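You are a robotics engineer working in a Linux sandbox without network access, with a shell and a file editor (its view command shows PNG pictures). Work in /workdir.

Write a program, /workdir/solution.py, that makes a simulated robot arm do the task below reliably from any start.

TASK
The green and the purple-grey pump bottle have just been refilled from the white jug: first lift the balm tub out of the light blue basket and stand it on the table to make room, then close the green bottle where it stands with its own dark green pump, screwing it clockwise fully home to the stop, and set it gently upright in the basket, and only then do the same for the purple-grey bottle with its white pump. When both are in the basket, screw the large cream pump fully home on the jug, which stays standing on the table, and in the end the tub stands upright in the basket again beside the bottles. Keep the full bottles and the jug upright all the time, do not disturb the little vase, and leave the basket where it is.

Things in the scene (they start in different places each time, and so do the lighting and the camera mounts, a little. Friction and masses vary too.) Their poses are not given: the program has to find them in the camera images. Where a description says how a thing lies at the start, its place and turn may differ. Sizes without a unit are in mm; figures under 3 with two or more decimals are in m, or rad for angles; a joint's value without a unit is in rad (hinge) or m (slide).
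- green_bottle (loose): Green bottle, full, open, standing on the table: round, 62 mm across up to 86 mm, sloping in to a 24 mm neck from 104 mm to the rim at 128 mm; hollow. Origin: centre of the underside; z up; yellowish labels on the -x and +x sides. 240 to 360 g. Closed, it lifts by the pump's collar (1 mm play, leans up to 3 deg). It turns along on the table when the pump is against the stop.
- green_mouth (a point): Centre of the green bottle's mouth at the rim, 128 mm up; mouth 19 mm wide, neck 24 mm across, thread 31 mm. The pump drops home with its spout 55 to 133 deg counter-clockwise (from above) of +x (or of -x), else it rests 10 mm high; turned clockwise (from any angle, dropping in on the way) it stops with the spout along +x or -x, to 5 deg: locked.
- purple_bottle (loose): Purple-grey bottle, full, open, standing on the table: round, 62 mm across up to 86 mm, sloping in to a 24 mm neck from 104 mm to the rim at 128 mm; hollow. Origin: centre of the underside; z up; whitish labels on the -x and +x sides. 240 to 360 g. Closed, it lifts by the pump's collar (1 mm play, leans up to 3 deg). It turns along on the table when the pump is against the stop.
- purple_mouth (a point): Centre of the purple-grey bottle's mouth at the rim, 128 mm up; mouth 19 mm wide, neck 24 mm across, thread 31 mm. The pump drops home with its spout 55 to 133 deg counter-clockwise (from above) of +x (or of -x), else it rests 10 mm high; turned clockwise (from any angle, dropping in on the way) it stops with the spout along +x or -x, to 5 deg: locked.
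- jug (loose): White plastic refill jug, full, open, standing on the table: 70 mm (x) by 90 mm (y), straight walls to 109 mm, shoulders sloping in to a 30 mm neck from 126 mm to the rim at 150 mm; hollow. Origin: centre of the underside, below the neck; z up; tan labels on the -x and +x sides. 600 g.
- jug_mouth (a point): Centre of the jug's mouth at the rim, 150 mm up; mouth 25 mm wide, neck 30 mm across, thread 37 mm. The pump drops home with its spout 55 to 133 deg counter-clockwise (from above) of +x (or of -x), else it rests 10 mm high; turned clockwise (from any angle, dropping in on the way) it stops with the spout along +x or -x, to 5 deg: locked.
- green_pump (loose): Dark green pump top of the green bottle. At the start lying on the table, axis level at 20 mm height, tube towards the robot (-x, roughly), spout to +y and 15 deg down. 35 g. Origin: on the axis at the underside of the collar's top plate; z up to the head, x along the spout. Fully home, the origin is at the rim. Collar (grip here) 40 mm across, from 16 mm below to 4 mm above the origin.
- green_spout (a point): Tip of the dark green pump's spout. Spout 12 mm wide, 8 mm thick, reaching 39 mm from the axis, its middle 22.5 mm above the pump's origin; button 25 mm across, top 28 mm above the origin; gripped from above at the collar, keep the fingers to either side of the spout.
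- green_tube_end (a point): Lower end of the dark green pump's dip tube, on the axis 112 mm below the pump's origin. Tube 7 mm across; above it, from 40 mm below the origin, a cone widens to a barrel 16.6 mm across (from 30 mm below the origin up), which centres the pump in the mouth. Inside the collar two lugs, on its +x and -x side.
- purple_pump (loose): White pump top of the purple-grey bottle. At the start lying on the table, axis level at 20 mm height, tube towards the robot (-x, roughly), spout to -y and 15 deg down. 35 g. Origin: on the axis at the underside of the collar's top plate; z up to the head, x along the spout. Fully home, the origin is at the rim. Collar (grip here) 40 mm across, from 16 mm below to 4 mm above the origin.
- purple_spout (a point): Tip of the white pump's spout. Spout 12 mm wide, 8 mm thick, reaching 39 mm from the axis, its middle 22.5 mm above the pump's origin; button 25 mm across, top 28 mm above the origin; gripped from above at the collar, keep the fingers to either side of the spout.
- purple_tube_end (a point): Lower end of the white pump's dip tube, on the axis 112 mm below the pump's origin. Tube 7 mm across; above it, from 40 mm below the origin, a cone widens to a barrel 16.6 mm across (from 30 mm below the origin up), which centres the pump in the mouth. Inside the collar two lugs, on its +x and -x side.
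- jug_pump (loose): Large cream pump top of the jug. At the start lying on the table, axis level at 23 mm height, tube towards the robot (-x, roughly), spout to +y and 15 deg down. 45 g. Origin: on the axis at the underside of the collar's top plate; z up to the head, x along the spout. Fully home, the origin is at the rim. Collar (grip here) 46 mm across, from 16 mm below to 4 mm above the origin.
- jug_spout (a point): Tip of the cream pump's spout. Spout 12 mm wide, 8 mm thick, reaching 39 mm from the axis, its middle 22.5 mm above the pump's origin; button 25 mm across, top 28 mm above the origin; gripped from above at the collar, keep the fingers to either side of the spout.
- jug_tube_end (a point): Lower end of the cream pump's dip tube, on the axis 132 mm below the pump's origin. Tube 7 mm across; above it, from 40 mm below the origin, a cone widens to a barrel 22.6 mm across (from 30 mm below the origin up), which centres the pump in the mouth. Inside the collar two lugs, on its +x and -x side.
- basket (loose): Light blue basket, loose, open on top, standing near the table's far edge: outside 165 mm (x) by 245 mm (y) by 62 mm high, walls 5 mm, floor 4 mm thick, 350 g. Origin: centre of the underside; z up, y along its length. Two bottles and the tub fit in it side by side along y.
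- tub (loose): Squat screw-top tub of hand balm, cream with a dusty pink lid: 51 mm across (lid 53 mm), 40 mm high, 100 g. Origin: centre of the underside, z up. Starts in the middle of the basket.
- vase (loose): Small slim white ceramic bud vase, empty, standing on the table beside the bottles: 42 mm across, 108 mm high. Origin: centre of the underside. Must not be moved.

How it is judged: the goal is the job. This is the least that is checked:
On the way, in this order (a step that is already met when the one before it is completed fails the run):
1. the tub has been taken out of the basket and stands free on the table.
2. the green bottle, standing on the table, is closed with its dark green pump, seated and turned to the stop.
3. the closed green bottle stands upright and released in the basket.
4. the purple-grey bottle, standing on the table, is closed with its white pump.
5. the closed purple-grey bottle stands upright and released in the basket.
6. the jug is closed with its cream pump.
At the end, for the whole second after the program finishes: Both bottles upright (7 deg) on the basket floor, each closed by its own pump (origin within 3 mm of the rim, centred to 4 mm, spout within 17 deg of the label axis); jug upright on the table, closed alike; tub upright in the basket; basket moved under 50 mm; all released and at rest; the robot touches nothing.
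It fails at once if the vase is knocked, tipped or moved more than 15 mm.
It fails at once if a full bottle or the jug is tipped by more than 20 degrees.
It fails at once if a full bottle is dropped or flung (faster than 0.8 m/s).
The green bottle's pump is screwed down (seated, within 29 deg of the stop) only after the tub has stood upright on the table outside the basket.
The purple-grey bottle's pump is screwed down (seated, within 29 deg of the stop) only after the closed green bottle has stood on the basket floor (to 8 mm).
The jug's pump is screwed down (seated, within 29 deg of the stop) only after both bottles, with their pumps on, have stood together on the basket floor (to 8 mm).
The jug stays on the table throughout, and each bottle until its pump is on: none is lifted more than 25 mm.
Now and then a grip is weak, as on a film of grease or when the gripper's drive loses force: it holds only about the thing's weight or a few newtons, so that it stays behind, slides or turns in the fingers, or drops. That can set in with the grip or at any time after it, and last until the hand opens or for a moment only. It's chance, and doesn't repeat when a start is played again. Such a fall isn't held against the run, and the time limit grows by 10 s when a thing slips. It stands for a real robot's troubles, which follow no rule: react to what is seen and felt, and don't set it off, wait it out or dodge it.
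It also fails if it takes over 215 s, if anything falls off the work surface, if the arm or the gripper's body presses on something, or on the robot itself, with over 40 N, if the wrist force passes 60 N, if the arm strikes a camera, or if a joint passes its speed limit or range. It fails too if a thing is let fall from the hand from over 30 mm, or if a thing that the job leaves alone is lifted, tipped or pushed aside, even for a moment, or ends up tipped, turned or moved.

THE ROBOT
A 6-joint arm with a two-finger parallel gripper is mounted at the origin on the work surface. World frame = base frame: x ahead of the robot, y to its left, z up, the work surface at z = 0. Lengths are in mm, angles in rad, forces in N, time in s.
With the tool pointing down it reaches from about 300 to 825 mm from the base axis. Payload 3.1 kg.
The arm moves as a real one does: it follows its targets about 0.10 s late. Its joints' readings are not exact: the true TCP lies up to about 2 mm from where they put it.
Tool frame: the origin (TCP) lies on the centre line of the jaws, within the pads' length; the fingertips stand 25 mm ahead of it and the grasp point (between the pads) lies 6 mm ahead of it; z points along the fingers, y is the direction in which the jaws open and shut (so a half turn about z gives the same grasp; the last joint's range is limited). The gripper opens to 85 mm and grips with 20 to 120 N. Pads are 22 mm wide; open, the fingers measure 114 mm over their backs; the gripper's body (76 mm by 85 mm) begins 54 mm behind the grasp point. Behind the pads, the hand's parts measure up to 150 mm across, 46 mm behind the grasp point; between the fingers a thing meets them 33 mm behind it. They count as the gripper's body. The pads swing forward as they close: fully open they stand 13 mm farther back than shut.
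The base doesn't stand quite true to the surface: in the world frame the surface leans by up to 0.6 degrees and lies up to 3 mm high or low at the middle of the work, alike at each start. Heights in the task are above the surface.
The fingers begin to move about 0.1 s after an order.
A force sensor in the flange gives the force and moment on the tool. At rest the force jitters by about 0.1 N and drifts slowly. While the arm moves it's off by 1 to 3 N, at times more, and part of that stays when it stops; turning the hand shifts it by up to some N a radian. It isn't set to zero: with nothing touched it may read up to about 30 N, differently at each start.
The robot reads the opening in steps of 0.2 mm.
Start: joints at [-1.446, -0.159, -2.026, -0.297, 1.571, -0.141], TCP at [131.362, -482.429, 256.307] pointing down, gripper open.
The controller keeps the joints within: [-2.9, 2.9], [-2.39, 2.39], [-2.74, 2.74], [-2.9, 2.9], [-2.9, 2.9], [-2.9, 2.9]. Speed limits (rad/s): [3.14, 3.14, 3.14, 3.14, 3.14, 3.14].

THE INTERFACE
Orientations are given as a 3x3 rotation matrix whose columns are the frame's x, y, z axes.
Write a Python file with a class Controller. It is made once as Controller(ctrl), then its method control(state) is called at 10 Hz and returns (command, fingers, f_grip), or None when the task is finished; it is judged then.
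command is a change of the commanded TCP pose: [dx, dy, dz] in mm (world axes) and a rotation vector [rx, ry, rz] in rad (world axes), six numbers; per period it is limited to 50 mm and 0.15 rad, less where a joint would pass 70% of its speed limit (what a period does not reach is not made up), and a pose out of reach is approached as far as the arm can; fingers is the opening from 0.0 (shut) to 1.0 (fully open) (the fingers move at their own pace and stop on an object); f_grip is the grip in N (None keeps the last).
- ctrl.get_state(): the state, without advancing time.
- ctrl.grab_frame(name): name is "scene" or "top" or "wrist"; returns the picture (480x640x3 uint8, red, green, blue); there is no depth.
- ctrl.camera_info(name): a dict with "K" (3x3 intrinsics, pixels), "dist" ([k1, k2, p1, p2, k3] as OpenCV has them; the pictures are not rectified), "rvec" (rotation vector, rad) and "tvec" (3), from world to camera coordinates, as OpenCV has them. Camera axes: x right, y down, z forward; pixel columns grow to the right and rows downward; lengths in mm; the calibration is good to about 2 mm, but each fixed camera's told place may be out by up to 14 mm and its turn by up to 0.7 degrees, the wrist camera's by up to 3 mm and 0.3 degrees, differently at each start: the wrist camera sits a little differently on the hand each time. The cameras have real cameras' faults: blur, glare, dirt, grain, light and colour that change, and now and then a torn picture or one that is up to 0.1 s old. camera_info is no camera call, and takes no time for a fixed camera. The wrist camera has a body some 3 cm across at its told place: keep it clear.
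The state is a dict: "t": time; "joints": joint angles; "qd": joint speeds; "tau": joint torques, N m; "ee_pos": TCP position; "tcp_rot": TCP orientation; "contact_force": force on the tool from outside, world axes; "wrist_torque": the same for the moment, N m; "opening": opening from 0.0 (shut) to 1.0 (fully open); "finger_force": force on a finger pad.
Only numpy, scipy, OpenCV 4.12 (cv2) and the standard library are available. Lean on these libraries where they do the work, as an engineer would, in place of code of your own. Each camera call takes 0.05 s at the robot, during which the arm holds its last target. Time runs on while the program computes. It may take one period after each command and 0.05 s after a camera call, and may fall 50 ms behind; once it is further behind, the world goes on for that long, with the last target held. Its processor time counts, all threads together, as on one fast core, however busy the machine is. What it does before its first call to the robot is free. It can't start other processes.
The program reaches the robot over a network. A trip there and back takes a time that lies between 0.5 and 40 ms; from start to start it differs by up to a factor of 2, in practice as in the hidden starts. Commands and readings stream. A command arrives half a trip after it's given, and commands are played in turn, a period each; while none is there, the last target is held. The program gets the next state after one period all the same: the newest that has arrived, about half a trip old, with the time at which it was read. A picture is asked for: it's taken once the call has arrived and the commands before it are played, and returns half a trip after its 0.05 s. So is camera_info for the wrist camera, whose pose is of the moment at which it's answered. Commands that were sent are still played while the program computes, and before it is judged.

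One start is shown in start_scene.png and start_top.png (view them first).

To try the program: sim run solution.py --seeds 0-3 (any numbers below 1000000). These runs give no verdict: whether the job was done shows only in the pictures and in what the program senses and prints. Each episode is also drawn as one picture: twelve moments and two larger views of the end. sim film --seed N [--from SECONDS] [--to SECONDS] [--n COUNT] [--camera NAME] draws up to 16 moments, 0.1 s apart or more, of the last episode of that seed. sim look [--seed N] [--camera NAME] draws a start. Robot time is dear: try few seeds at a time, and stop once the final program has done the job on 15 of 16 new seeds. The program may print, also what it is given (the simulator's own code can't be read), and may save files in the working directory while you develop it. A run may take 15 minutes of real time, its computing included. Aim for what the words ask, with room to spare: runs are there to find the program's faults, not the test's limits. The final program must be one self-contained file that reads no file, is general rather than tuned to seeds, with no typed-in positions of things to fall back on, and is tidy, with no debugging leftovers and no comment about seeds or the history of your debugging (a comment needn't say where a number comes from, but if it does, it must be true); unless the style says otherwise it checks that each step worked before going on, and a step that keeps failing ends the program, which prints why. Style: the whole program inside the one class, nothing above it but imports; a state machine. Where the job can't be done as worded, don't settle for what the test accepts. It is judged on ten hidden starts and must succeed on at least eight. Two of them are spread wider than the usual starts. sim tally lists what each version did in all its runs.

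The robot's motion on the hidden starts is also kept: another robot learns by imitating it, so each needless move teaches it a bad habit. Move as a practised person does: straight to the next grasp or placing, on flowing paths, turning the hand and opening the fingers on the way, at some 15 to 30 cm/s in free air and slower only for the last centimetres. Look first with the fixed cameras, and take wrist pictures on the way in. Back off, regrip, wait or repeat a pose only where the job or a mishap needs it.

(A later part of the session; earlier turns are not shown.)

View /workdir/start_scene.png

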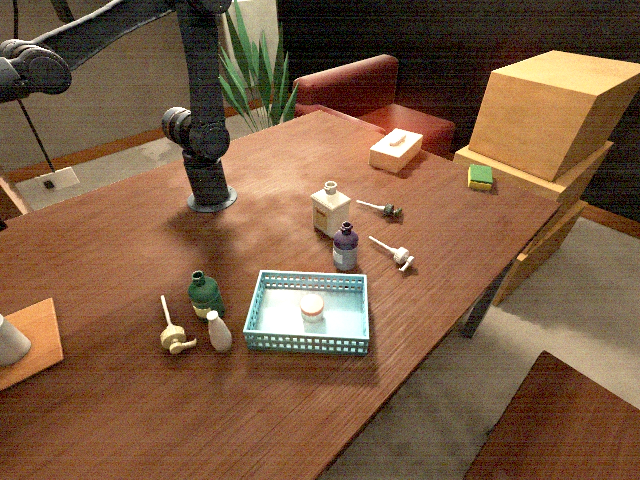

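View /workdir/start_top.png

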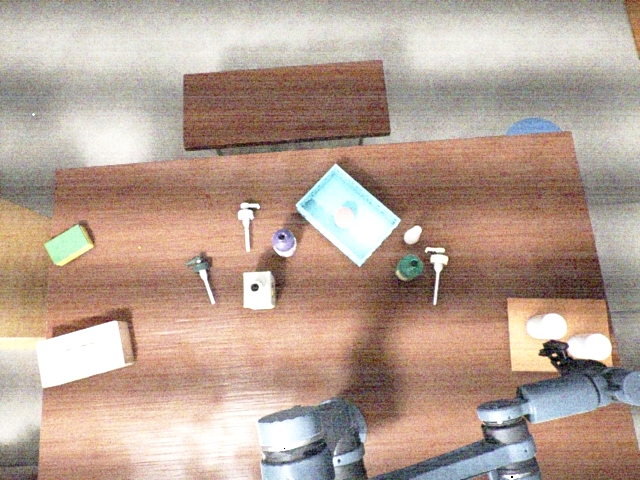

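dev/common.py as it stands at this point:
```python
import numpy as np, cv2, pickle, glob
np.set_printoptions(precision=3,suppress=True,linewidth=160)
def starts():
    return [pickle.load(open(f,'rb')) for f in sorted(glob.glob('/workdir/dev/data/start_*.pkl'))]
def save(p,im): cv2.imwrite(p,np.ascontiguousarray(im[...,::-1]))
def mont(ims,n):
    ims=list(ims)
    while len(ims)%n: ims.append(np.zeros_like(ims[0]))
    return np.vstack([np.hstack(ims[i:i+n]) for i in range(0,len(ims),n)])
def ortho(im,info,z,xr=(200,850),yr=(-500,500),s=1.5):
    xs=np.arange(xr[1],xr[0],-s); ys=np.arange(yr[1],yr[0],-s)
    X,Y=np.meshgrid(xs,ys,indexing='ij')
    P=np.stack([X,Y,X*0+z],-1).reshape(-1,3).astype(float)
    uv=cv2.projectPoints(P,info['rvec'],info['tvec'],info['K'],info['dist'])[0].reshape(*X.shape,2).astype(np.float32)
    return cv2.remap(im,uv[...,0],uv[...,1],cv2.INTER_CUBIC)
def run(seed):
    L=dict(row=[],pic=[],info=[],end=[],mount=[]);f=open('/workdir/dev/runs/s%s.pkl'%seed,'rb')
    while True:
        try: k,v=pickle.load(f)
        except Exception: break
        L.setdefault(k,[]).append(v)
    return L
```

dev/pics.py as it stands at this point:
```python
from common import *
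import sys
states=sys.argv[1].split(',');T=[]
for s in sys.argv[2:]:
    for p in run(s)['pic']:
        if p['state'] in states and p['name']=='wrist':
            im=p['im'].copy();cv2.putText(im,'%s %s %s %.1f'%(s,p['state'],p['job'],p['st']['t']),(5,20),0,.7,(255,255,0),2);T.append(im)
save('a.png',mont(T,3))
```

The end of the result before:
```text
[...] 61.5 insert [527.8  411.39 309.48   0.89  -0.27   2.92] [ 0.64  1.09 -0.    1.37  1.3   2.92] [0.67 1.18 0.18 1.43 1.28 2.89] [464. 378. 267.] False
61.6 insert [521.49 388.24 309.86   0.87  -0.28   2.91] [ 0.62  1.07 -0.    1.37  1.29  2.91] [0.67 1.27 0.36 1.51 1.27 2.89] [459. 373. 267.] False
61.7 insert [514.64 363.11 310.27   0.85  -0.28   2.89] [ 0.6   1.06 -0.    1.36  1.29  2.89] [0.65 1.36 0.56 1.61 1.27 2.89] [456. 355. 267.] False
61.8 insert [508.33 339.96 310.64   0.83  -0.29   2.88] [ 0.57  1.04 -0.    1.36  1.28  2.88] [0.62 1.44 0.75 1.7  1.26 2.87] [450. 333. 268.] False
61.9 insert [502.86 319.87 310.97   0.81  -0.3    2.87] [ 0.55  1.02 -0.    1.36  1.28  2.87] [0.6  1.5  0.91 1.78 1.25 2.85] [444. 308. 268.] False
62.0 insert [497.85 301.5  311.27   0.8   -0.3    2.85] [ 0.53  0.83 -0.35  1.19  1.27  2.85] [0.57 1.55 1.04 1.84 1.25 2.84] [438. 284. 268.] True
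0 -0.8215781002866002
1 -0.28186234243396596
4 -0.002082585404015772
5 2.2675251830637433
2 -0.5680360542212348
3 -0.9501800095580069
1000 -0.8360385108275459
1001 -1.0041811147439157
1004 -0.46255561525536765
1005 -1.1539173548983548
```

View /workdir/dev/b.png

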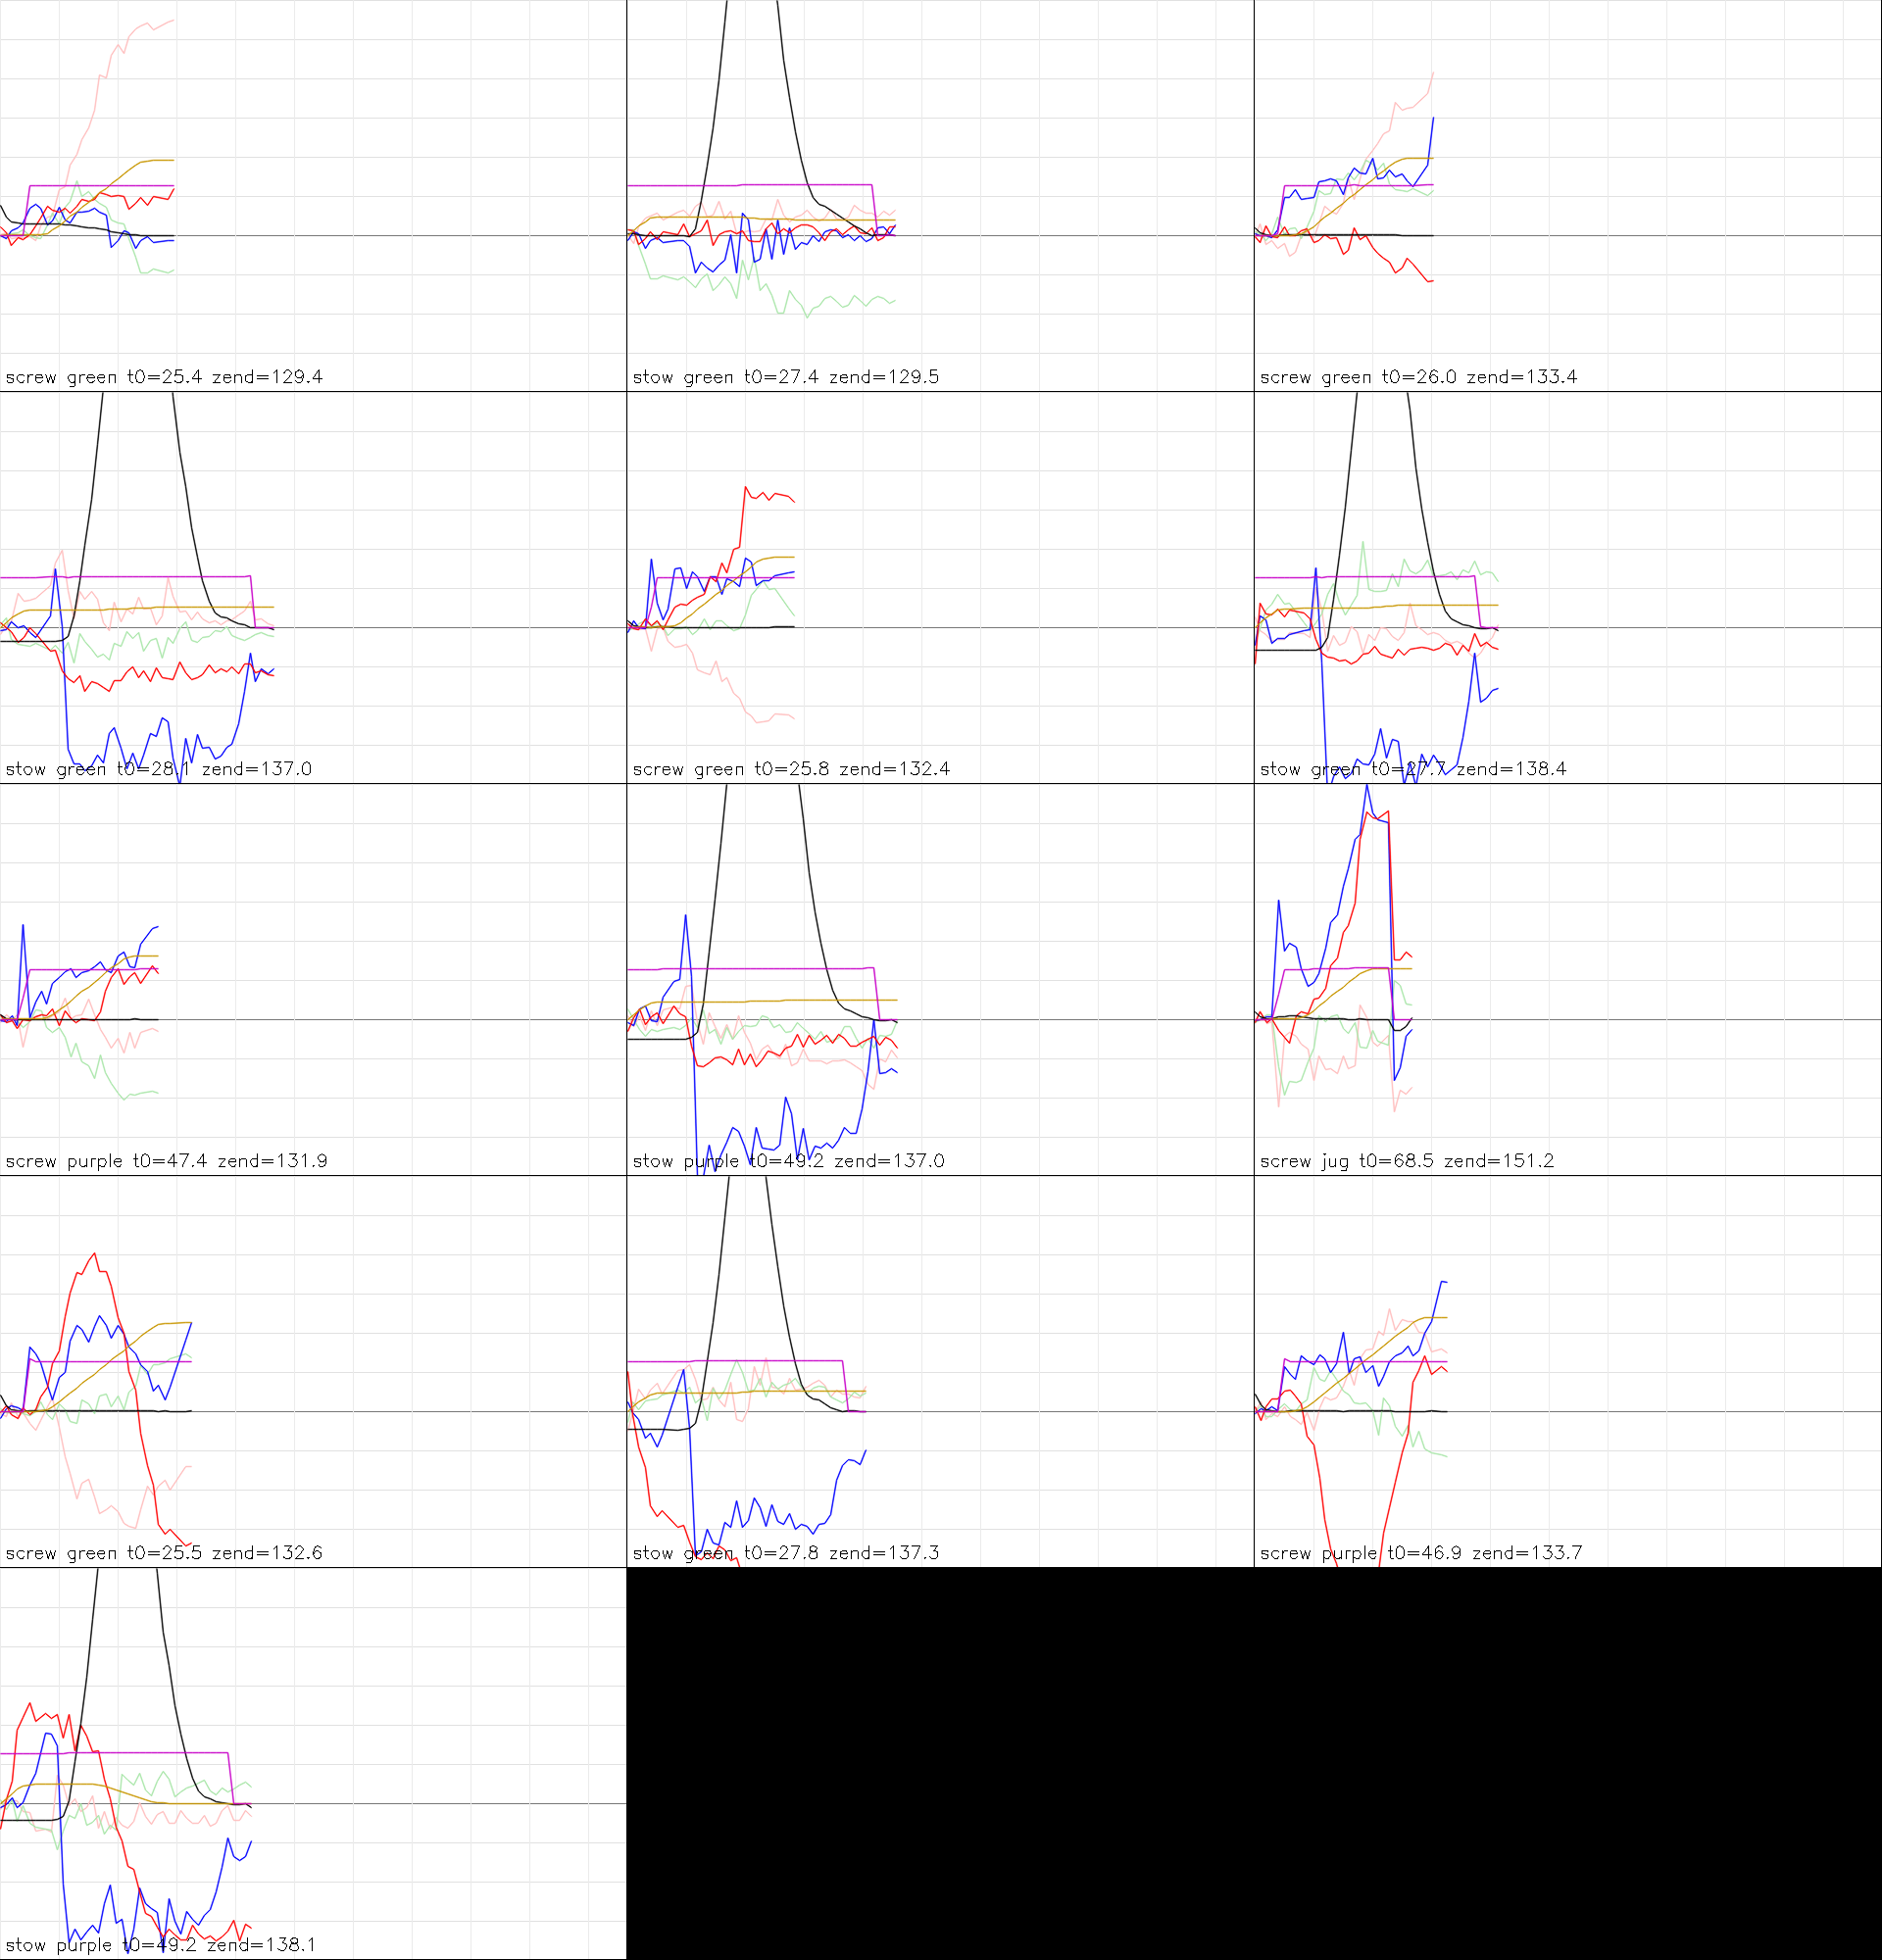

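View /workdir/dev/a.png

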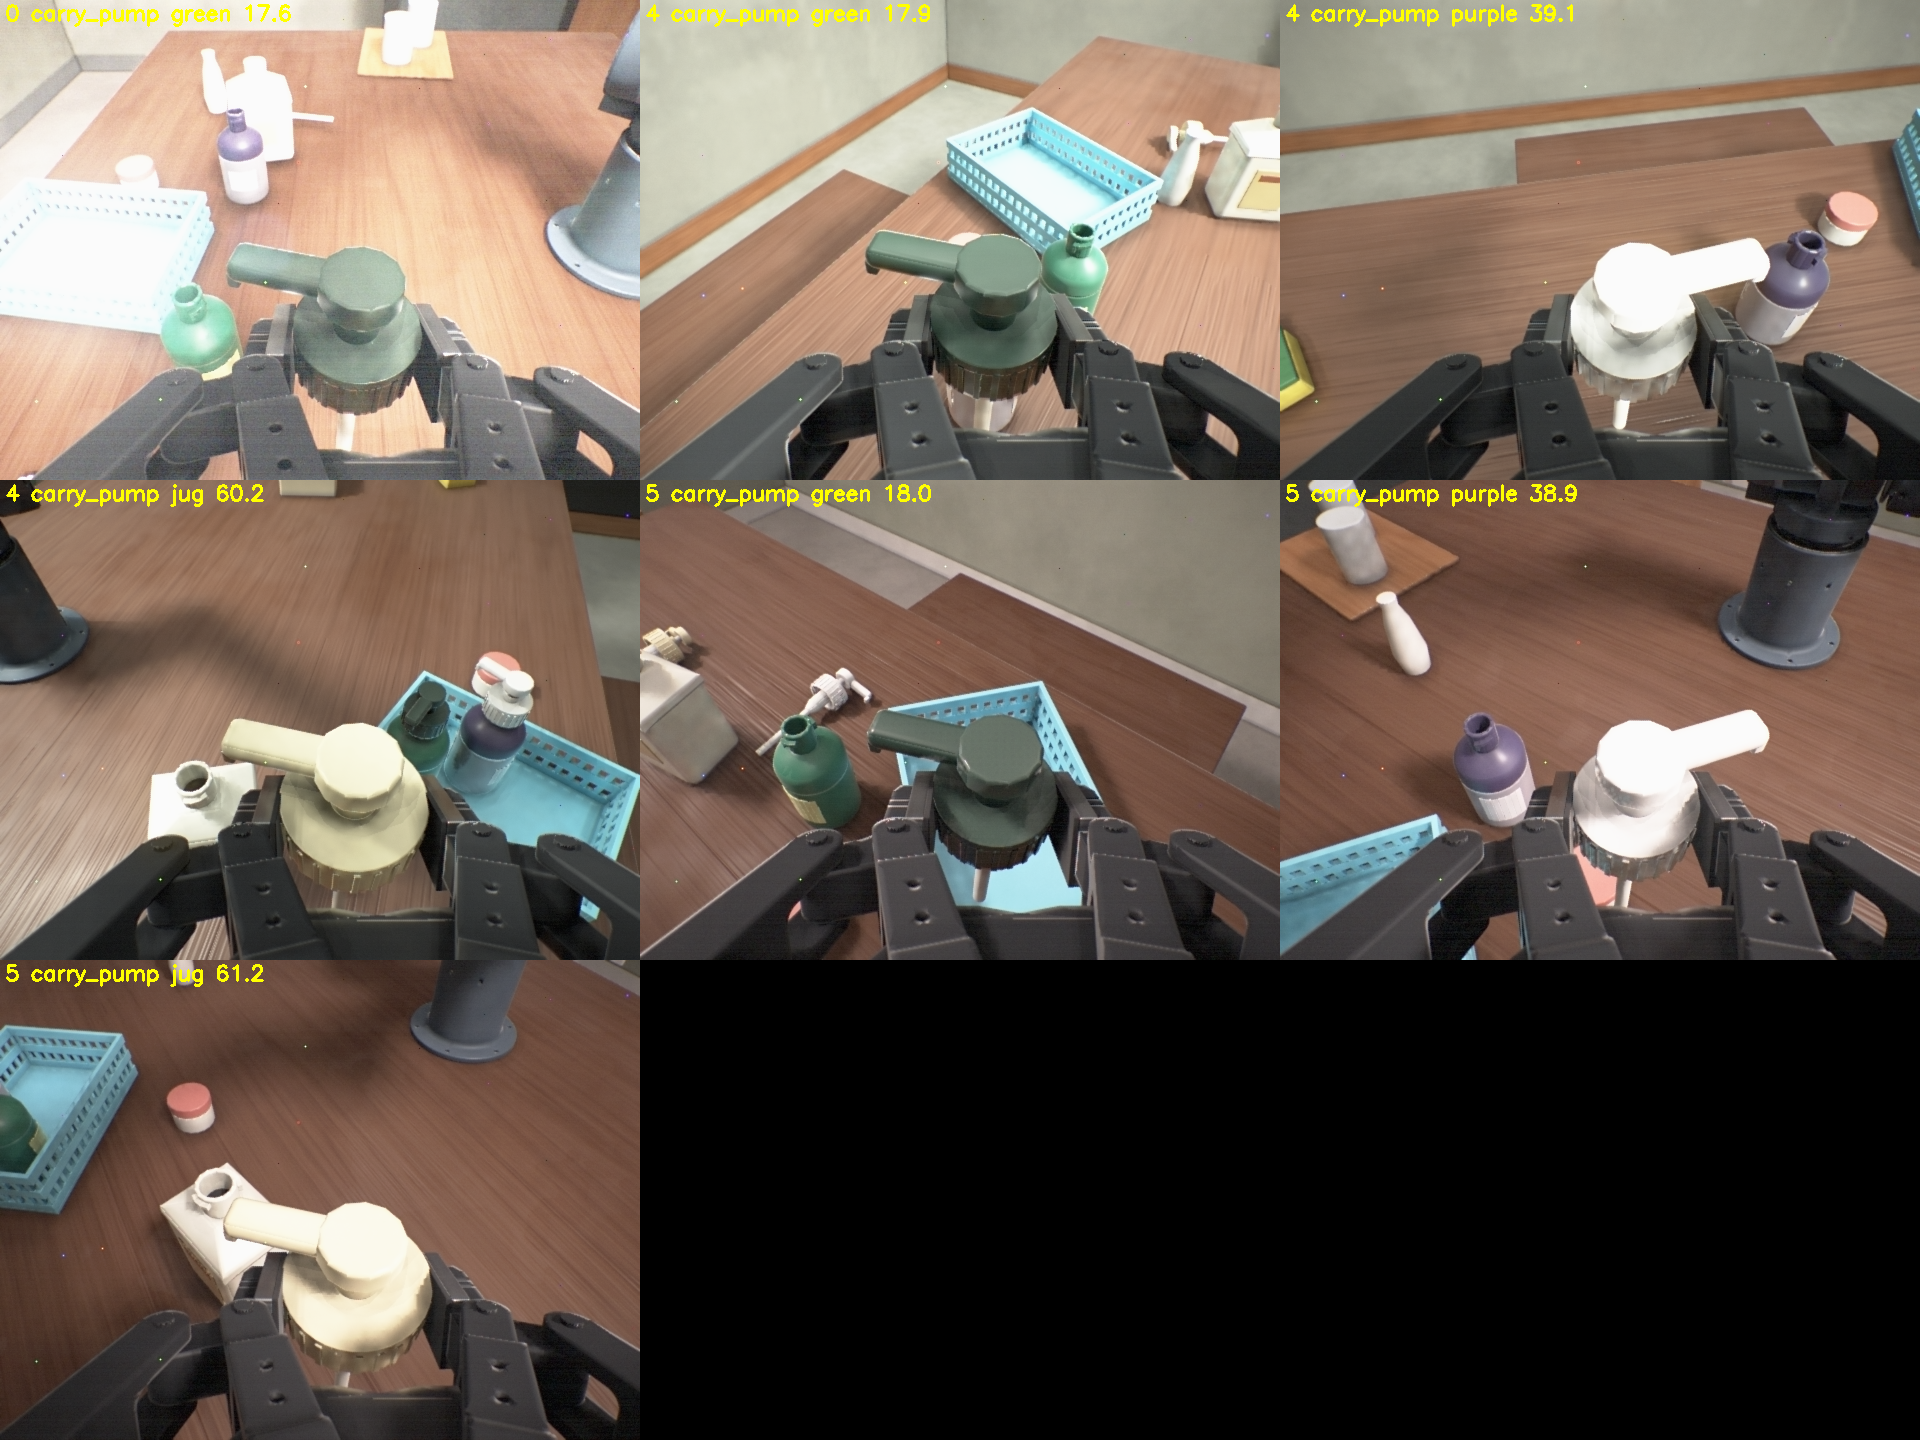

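```bash
cd /workdir/dev; cat > u2.py <<'E'
from common import *
T=[]
for s,sel in ((0,lambda p:p['state'] in('regrip','screw') and p['st']['t']<30),(1,lambda p:p['job']=='purple' and p['st']['t']<69 and p['state']!='find' or p['job']=='purple' and p['st']['t']<67.05)):
    for p in run(s)['pic']:
        if p['name']=='wrist' and sel(p):
            im=p['im'].copy();cv2.putText(im,'%s %s %s %.1f'%(s,p['state'],p['job'],p['st']['t']),(5,20),0,.7,(255,255,0),2);T.append(im)
save('a.png',mont(T[:6],3))
for r in run(1)['row']:
    if 35<r['st']['t']<46: print('%.1f'%r['st']['t'],r['state'],r['pose'][:3].round(1),np.round(r['st']['ee_pos'],1),np.round(r['st']['contact_force'],1),round(r['st']['finger_force'],1),round(r['st']['opening']*85,1))
E
python3 u2.py
```

View /workdir/dev/a.png

```text
35.1 pick_pump [580.4 233.2  66.1] [602.6 231.   90.1] [ 4.5 -2.6 -5.8] 0.0 56.0
35.2 pick_pump [572.7 234.5  55.4] [593.2 230.3  77.7] [ 3.7 -3.2 -5.9] 0.0 56.0
35.3 pick_pump [565.9 235.7  46. ] [584.  230.2  65.1] [ 3.6 -2.9 -7. ] 0.0 56.0
35.4 pick_pump [560.2 236.8  38. ] [576.  231.   54.1] [ 3.5 -2.3 -6.9] 0.0 56.0
35.5 pick_pump [556.1 237.6  32.2] [568.9 232.4  44.4] [ 3.6 -2.3 -5.6] 0.0 56.0
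35.6 pick_pump [553.5 238.   28.6] [562.9 233.5  36.2] [ 3.5 -2.7 -6.7] 0.0 56.0
35.7 pick_pump [552.4 238.2  27. ] [558.  234.9  30.6] [ 4.2 -2.2 -6.2] 0.0 56.0
35.8 pick_pump [552.  238.3  26.4] [554.8 236.4  27.8] [ 3.6 -2.4 -5.9] 0.0 56.0
35.9 pick_pump [552.  238.3  26.4] [553.2 237.4  26.6] [ 3.6 -2.1 -6.2] 0.0 56.0
36.0 pick_pump [552.  238.3  26.4] [552.5 237.9  26.4] [ 3.8 -2.7 -6. ] 0.0 56.0
36.1 pick_pump [552.  238.3  26.4] [552.3 238.2  26.5] [ 3.8 -2.5 -6.1] 0.0 47.9
36.2 pick_pump [552.  238.3  26.4] [552.4 238.2  26.8] [ 3.8 -2.7 -6.3] 27.9 38.7
36.3 carry_pump [552.  238.3  27.5] [552.3 238.3  26.7] [ 3.8 -2.4 -6.4] 28.1 38.7
36.4 carry_pump [552.  238.3  30.5] [552.3 238.3  26.7] [ 3.4 -2.9 -6.2] 28.1 38.7
36.5 carry_pump [552.  238.3  36.6] [552.4 238.4  27.2] [ 3.3 -2.8 -6.7] 28.0 38.7
36.6 carry_pump [551.7 238.2  44.8] [552.3 238.4  29.6] [ 4.2 -2.5 -7.3] 28.0 38.7
36.7 carry_pump [550.8 237.9  54.3] [550.1 237.9  33.4] [ 3.9 -2.6 -6.7] 28.0 38.7
36.8 carry_pump [548.8 237.2  64.4] [549.3 237.8  40.8] [ 4.6 -2.4 -7.8] 28.0 38.7
36.9 carry_pump [546.  236.2  74.9] [550.  237.7  51.5] [ 4.1 -2.8 -7. ] 28.0 38.7
37.0 carry_pump [542.6 235.   85.6] [548.7 236.4  61.7] [ 3.3 -2.2 -6.6] 28.0 38.7
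37.1 carry_pump [539.1 233.8  96.5] [546.5 234.4  72. ] [ 3.6 -3.5 -7.5] 28.0 38.7
37.2 carry_pump [535.6 232.6 107.3] [543.3 233.6  82.7] [ 4.  -2.9 -7.2] 28.0 38.7
37.3 carry_pump [532.1 231.3 118.2] [539.8 232.4  93.5] [ 3.3 -3.6 -6.8] 28.0 38.7
37.4 carry_pump [528.6 230.1 129.2] [536.3 231.3 104.3] [ 3.8 -3.1 -7. ] 28.0 38.7
37.5 carry_pump [525.1 228.9 140.1] [532.8 230.1 115.2] [ 3.6 -4.9 -6.7] 28.0 38.7
37.6 carry_pump [521.6 227.6 151.1] [529.3 228.8 126.1] [ 3.5 -4.9 -6.7] 28.0 38.7
37.7 carry_pump [518.  226.4 162.1] [525.8 227.6 137. ] [ 3.2 -5.5 -6.6] 28.0 38.7
37.8 carry_pump [514.5 225.1 173.2] [522.3 226.4 148. ] [ 3.2 -6.3 -6.9] 28.0 38.7
37.9 carry_pump [510.9 223.9 184.3] [518.7 225.2 159. ] [ 3.  -6.7 -6. ] 28.0 38.7
38.0 carry_pump [507.3 222.6 195.4] [515.2 223.9 170.6] [ 2.6 -6.5 -5.8] 28.0 38.7
38.1 carry_pump [503.7 221.4 206.5] [511.8 222.7 182.6] [ 1.5 -5.8 -5.9] 28.0 38.7
38.2 carry_pump [500.1 220.1 217.7] [508.3 221.6 195.2] [ 2.3 -6.3 -4.9] 28.0 38.7
38.3 carry_pump [496.5 218.9 228.9] [504.4 221.2 208.1] [ 2.6 -6.2 -4.1] 28.0 38.7
38.4 carry_pump [492.9 217.6 240.1] [500.5 220.4 219.8] [ 1.4 -6.5 -2.7] 28.0 38.7
38.5 carry_pump [489.5 216.4 250.8] [496.8 219.1 230.9] [ 0.6 -5.1 -3.1] 28.0 38.7
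38.6 carry_pump [486.6 215.4 259.7] [493.1 217.8 242.1] [ 1.3 -5.5 -3.2] 28.0 38.7
38.7 carry_pump [484.7 214.7 265.6] [489.5 216.6 252.8] [-0.2 -4.3 -2.3] 28.0 38.7
38.8 carry_pump [483.9 214.4 268.3] [486.5 215.6 262. ] [-0.1 -4.5 -1.4] 28.0 38.7
38.9 carry_pump [483.6 214.3 269. ] [484.5 214.5 268.1] [-0.3 -4.4 -2.1] 28.0 38.7
39.0 carry_pump [483.6 214.3 269. ] [484.9 211.8 268.3] [-1.1 -3.1 -2.8] 28.0 38.7
39.1 carry_pump [483.6 214.3 269. ] [488.6 203.9 270. ] [-0.6 -4.  -2. ] 28.0 38.7
39.2 insert [483.6 214.3 272. ] [490.7 198.4 269.8] [ 0.2 -5.6 -2.1] 28.0 38.7
39.4 insert [483.2 212.3 278.4] [488.2 202.9 269. ] [-0.3 -4.5 -2. ] 28.0 38.7
39.5 insert [481.5 205.5 288.3] [486.4 202.3 269.5] [-0.1 -4.7 -2.6] 28.0 38.7
39.6 insert [477.9 190.9 295.7] [486.  200.8 274.7] [ 0.5 -3.9 -2.8] 28.0 38.7
39.7 insert [472.8 169.6 299.6] [486.  194.5 285.9] [ 1.  -2.1 -1.9] 28.0 38.7
39.8 insert [466.6 144.4 300. ] [483.4 181.1 296.4] [-0.7 -3.  -1.3] 28.0 38.7
39.9 insert [460.2 118.3 300. ] [479.  160.9 301.6] [-0.1 -4.6 -1.6] 28.0 38.7
40.0 insert [454.2  93.5 298.5] [473.5 136.  303.8] [-0.9 -5.  -3.1] 28.0 38.7
40.1 insert [449.2  73.1 292.5] [467.1 110.  304.2] [-3.2 -3.9 -1.8] 28.0 38.7
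40.2 insert [446.   60.  281.2] [461.2  83.8 303.3] [-2.  -3.5 -1.9] 28.0 38.7
40.3 insert [444.6  54.1 266.8] [456.6  58.7 298.6] [-2.1 -7.5 -1. ] 28.0 38.7
40.4 insert [444.3  52.7 255.2] [452.5  45.5 288.5] [-2.5 -4.  -1.5] 28.0 38.7
40.5 insert [444.3  52.7 247.9] [450.5  37.8 274.8] [-2.4 -5.3 -2.9] 28.0 38.7
40.6 insert [444.3  52.7 244.9] [449.7  35.2 262.3] [-2.1 -5.5 -2.7] 28.0 38.7
40.7 insert [444.3  52.7 243.7] [449.7  35.3 254.1] [-1.9 -5.1 -2.7] 28.0 38.7
40.8 insert [444.3  52.7 243.4] [449.8  35.5 250. ] [-1.9 -5.4 -1.9] 28.0 38.7
40.9 insert [444.3  52.7 240.9] [449.8  35.9 248. ] [-1.6 -5.4 -1.5] 28.0 38.7
41.0 insert [444.3  52.7 236.9] [449.7  37.  246.1] [-2.2 -5.2 -1.4] 28.0 38.7
41.1 insert [443.8  53.2 231.9] [449.6  37.9 243. ] [-1.6 -5.3 -1.3] 28.0 38.7
41.2 insert [443.3  53.7 226.9] [449.5  38.5 238.5] [-1.4 -5.7 -1.9] 28.0 38.7
41.3 insert [442.8  54.2 221.9] [449.   39.2 233.3] [-2.1 -5.1 -1.8] 28.0 38.7
41.4 insert [442.3  54.7 215.5] [448.5  39.8 228. ] [-2.6 -5.7 -1.3] 28.0 38.7
41.5 insert [441.8  55.2 206.8] [448.   40.4 222.9] [-1.5 -5.7 -1.2] 28.0 38.7
41.6 insert [441.3  55.7 194.8] [447.6  41.  216.8] [-2.4 -5.3 -2. ] 28.0 38.7
41.7 insert [440.8  56.2 180.8] [447.2  41.5 208.5] [-2.4 -5.3 -1.5] 28.0 38.7
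41.8 insert [440.3  56.7 167.1] [446.6  41.9 197.1] [-2.7 -5.7 -1.3] 28.0 38.7
41.9 insert [439.8  57.2 161.1] [446.5  42.5 184. ] [-0.9 -4.6  0.5] 28.2 38.7
42.0 insert [439.8  57.2 156.1] [446.   43.  170.8] [-0.8 -4.9 -0.6] 28.5 38.7
42.1 insert [439.9  57.1 157.6] [446.   43.  163.7] [-0.1 -6.   3.3] 28.8 38.7
42.2 insert [439.9  57.1 153.3] [445.8  42.4 158.6] [-0.3 -5.8  0.3] 28.6 38.7
42.3 insert [439.9  57.1 148.7] [444.5  44.3 156.5] [-1.5 -5.6 -1.3] 28.4 38.7
42.4 insert [439.9  57.1 146.2] [445.3  44.3 154.3] [-0.7 -4.9  1. ] 28.7 38.7
42.5 insert [440.7  56.8 147.5] [446.5  42.7 151.3] [ 2.2 -7.3  8.6] 29.5 38.7
42.6 insert [441.5  56.8 148.8] [448.1  42.4 150.4] [ 2.2 -5.2 14.9] 30.2 38.7
42.7 insert [442.3  56.8 150.1] [448.3  42.3 150.2] [ 2.4 -5.2 15.2] 30.3 38.7
42.8 insert [443.1  56.8 151.5] [448.4  42.4 150.1] [ 1.8 -5.4 14. ] 30.2 38.7
42.9 insert [443.6  56.8 152.8] [448.3  42.4 150.3] [ 1.  -5.3 10. ] 29.7 38.7
43.0 insert [443.8  56.9 154.2] [448.1  42.5 150.5] [ 0.3 -5.2  6.3] 29.2 38.7
43.1 insert [443.9  56.9 154.1] [447.8  42.5 150.8] [-0.3 -5.2  2.4] 28.9 38.7
43.2 insert [443.9  56.9 149.6] [447.2  43.5 151.4] [-1.2 -5.3  0. ] 28.7 38.7
43.3 insert [443.9  56.9 145.1] [447.4  44.  151.8] [-1.3 -5.6 -0.3] 28.5 38.7
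43.4 insert [444.   56.9 146.4] [448.8  42.8 151. ] [-0.2 -5.2  3.9] 28.9 38.7
43.5 insert [444.4  56.9 147.7] [451.8  42.6 150. ] [ 0.8 -5.2  9.6] 29.4 38.7
43.6 insert [444.8  57.  149. ] [452.1  42.7 149.8] [ 0.5 -5.   8.4] 29.5 38.7
43.7 insert [445.2  57.1 150.3] [452.   42.7 149.8] [ 0.6 -5.1  8. ] 29.5 38.7
43.8 insert [445.6  57.1 151.7] [451.6  42.6 149.8] [ 0.6 -5.3  8.8] 29.5 38.7
43.9 insert [445.8  57.  153.1] [451.1  42.7 150.1] [ 0.2 -5.7  5.1] 29.1 38.7
44.0 insert [445.8  57.  151.8] [450.6  42.7 150.5] [-0.8 -5.4  1.8] 28.8 38.7
44.1 insert [445.8  57.  148.5] [450.2  43.9 151. ] [-1.1 -5.9  0.7] 28.7 38.7
44.2 insert [445.8  57.  145.1] [450.3  44.1 151. ] [-0.9 -6.   0.5] 28.6 38.7
44.3 insert [445.8  57.  143.4] [451.4  44.1 150.7] [-0.7 -5.9  1.5] 28.7 38.7
44.4 insert [446.1  56.9 144.7] [453.8  42.8 149.7] [ 0.1 -6.4 11.1] 29.6 38.7
44.5 insert [446.5  57.2 146. ] [454.7  43.5 149.1] [ 0.5 -4.  13.3] 29.9 38.7
44.6 insert [447.2  57.1 147.3] [454.6  44.8 149. ] [ 1.3 -5.9 11.1] 29.7 38.7
44.7 insert [447.8  57.  148.6] [454.7  44.6 149. ] [ 1.2 -5.5 10.6] 29.7 38.7
44.8 insert [448.4  56.9 149.9] [454.2  44.5 149.1] [ 1.2 -6.   8.7] 29.6 38.7
44.9 insert [448.7  56.8 151.3] [453.8  44.5 149.5] [ 0.1 -6.1  5.2] 29.2 38.7
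45.0 insert [448.8  56.7 151.3] [453.6  44.6 149.8] [-0.  -6.   2.5] 28.9 38.7
45.1 insert [448.8  56.7 146.7] [453.2  44.6 150.3] [-1.2 -5.7 -0.3] 28.6 38.7
45.2 insert [448.8  56.7 144.4] [453.3  44.8 150.4] [-0.9 -6.   1.1] 28.6 38.7
45.3 insert [449.3  56.9 145.7] [454.7  43.4 149.6] [ 0.6 -4.4  6.1] 29.2 38.7
45.4 insert [449.2  57.  147. ] [456.2  44.1 149. ] [-2.  -4.  11.4] 29.5 38.7
45.5 insert [449.2  56.7 148.3] [456.1  45.1 148.8] [-2.  -7.2  9.5] 29.3 38.7
45.6 insert [449.2  56.7 149.6] [456.1  45.  148.8] [-2.1 -5.6  9.8] 29.4 38.7
45.7 insert [449.5  56.6 151. ] [455.9  44.9 148.8] [ 0.5 -5.9  9.6] 29.4 38.7
45.8 insert [450.   56.5 152.3] [455.4  44.9 149. ] [ 0.7 -6.3  6.8] 29.3 38.7
45.9 insert [450.   56.5 153.7] [455.   44.8 149.4] [-0.5 -5.4  3.7] 29.0 38.7
```

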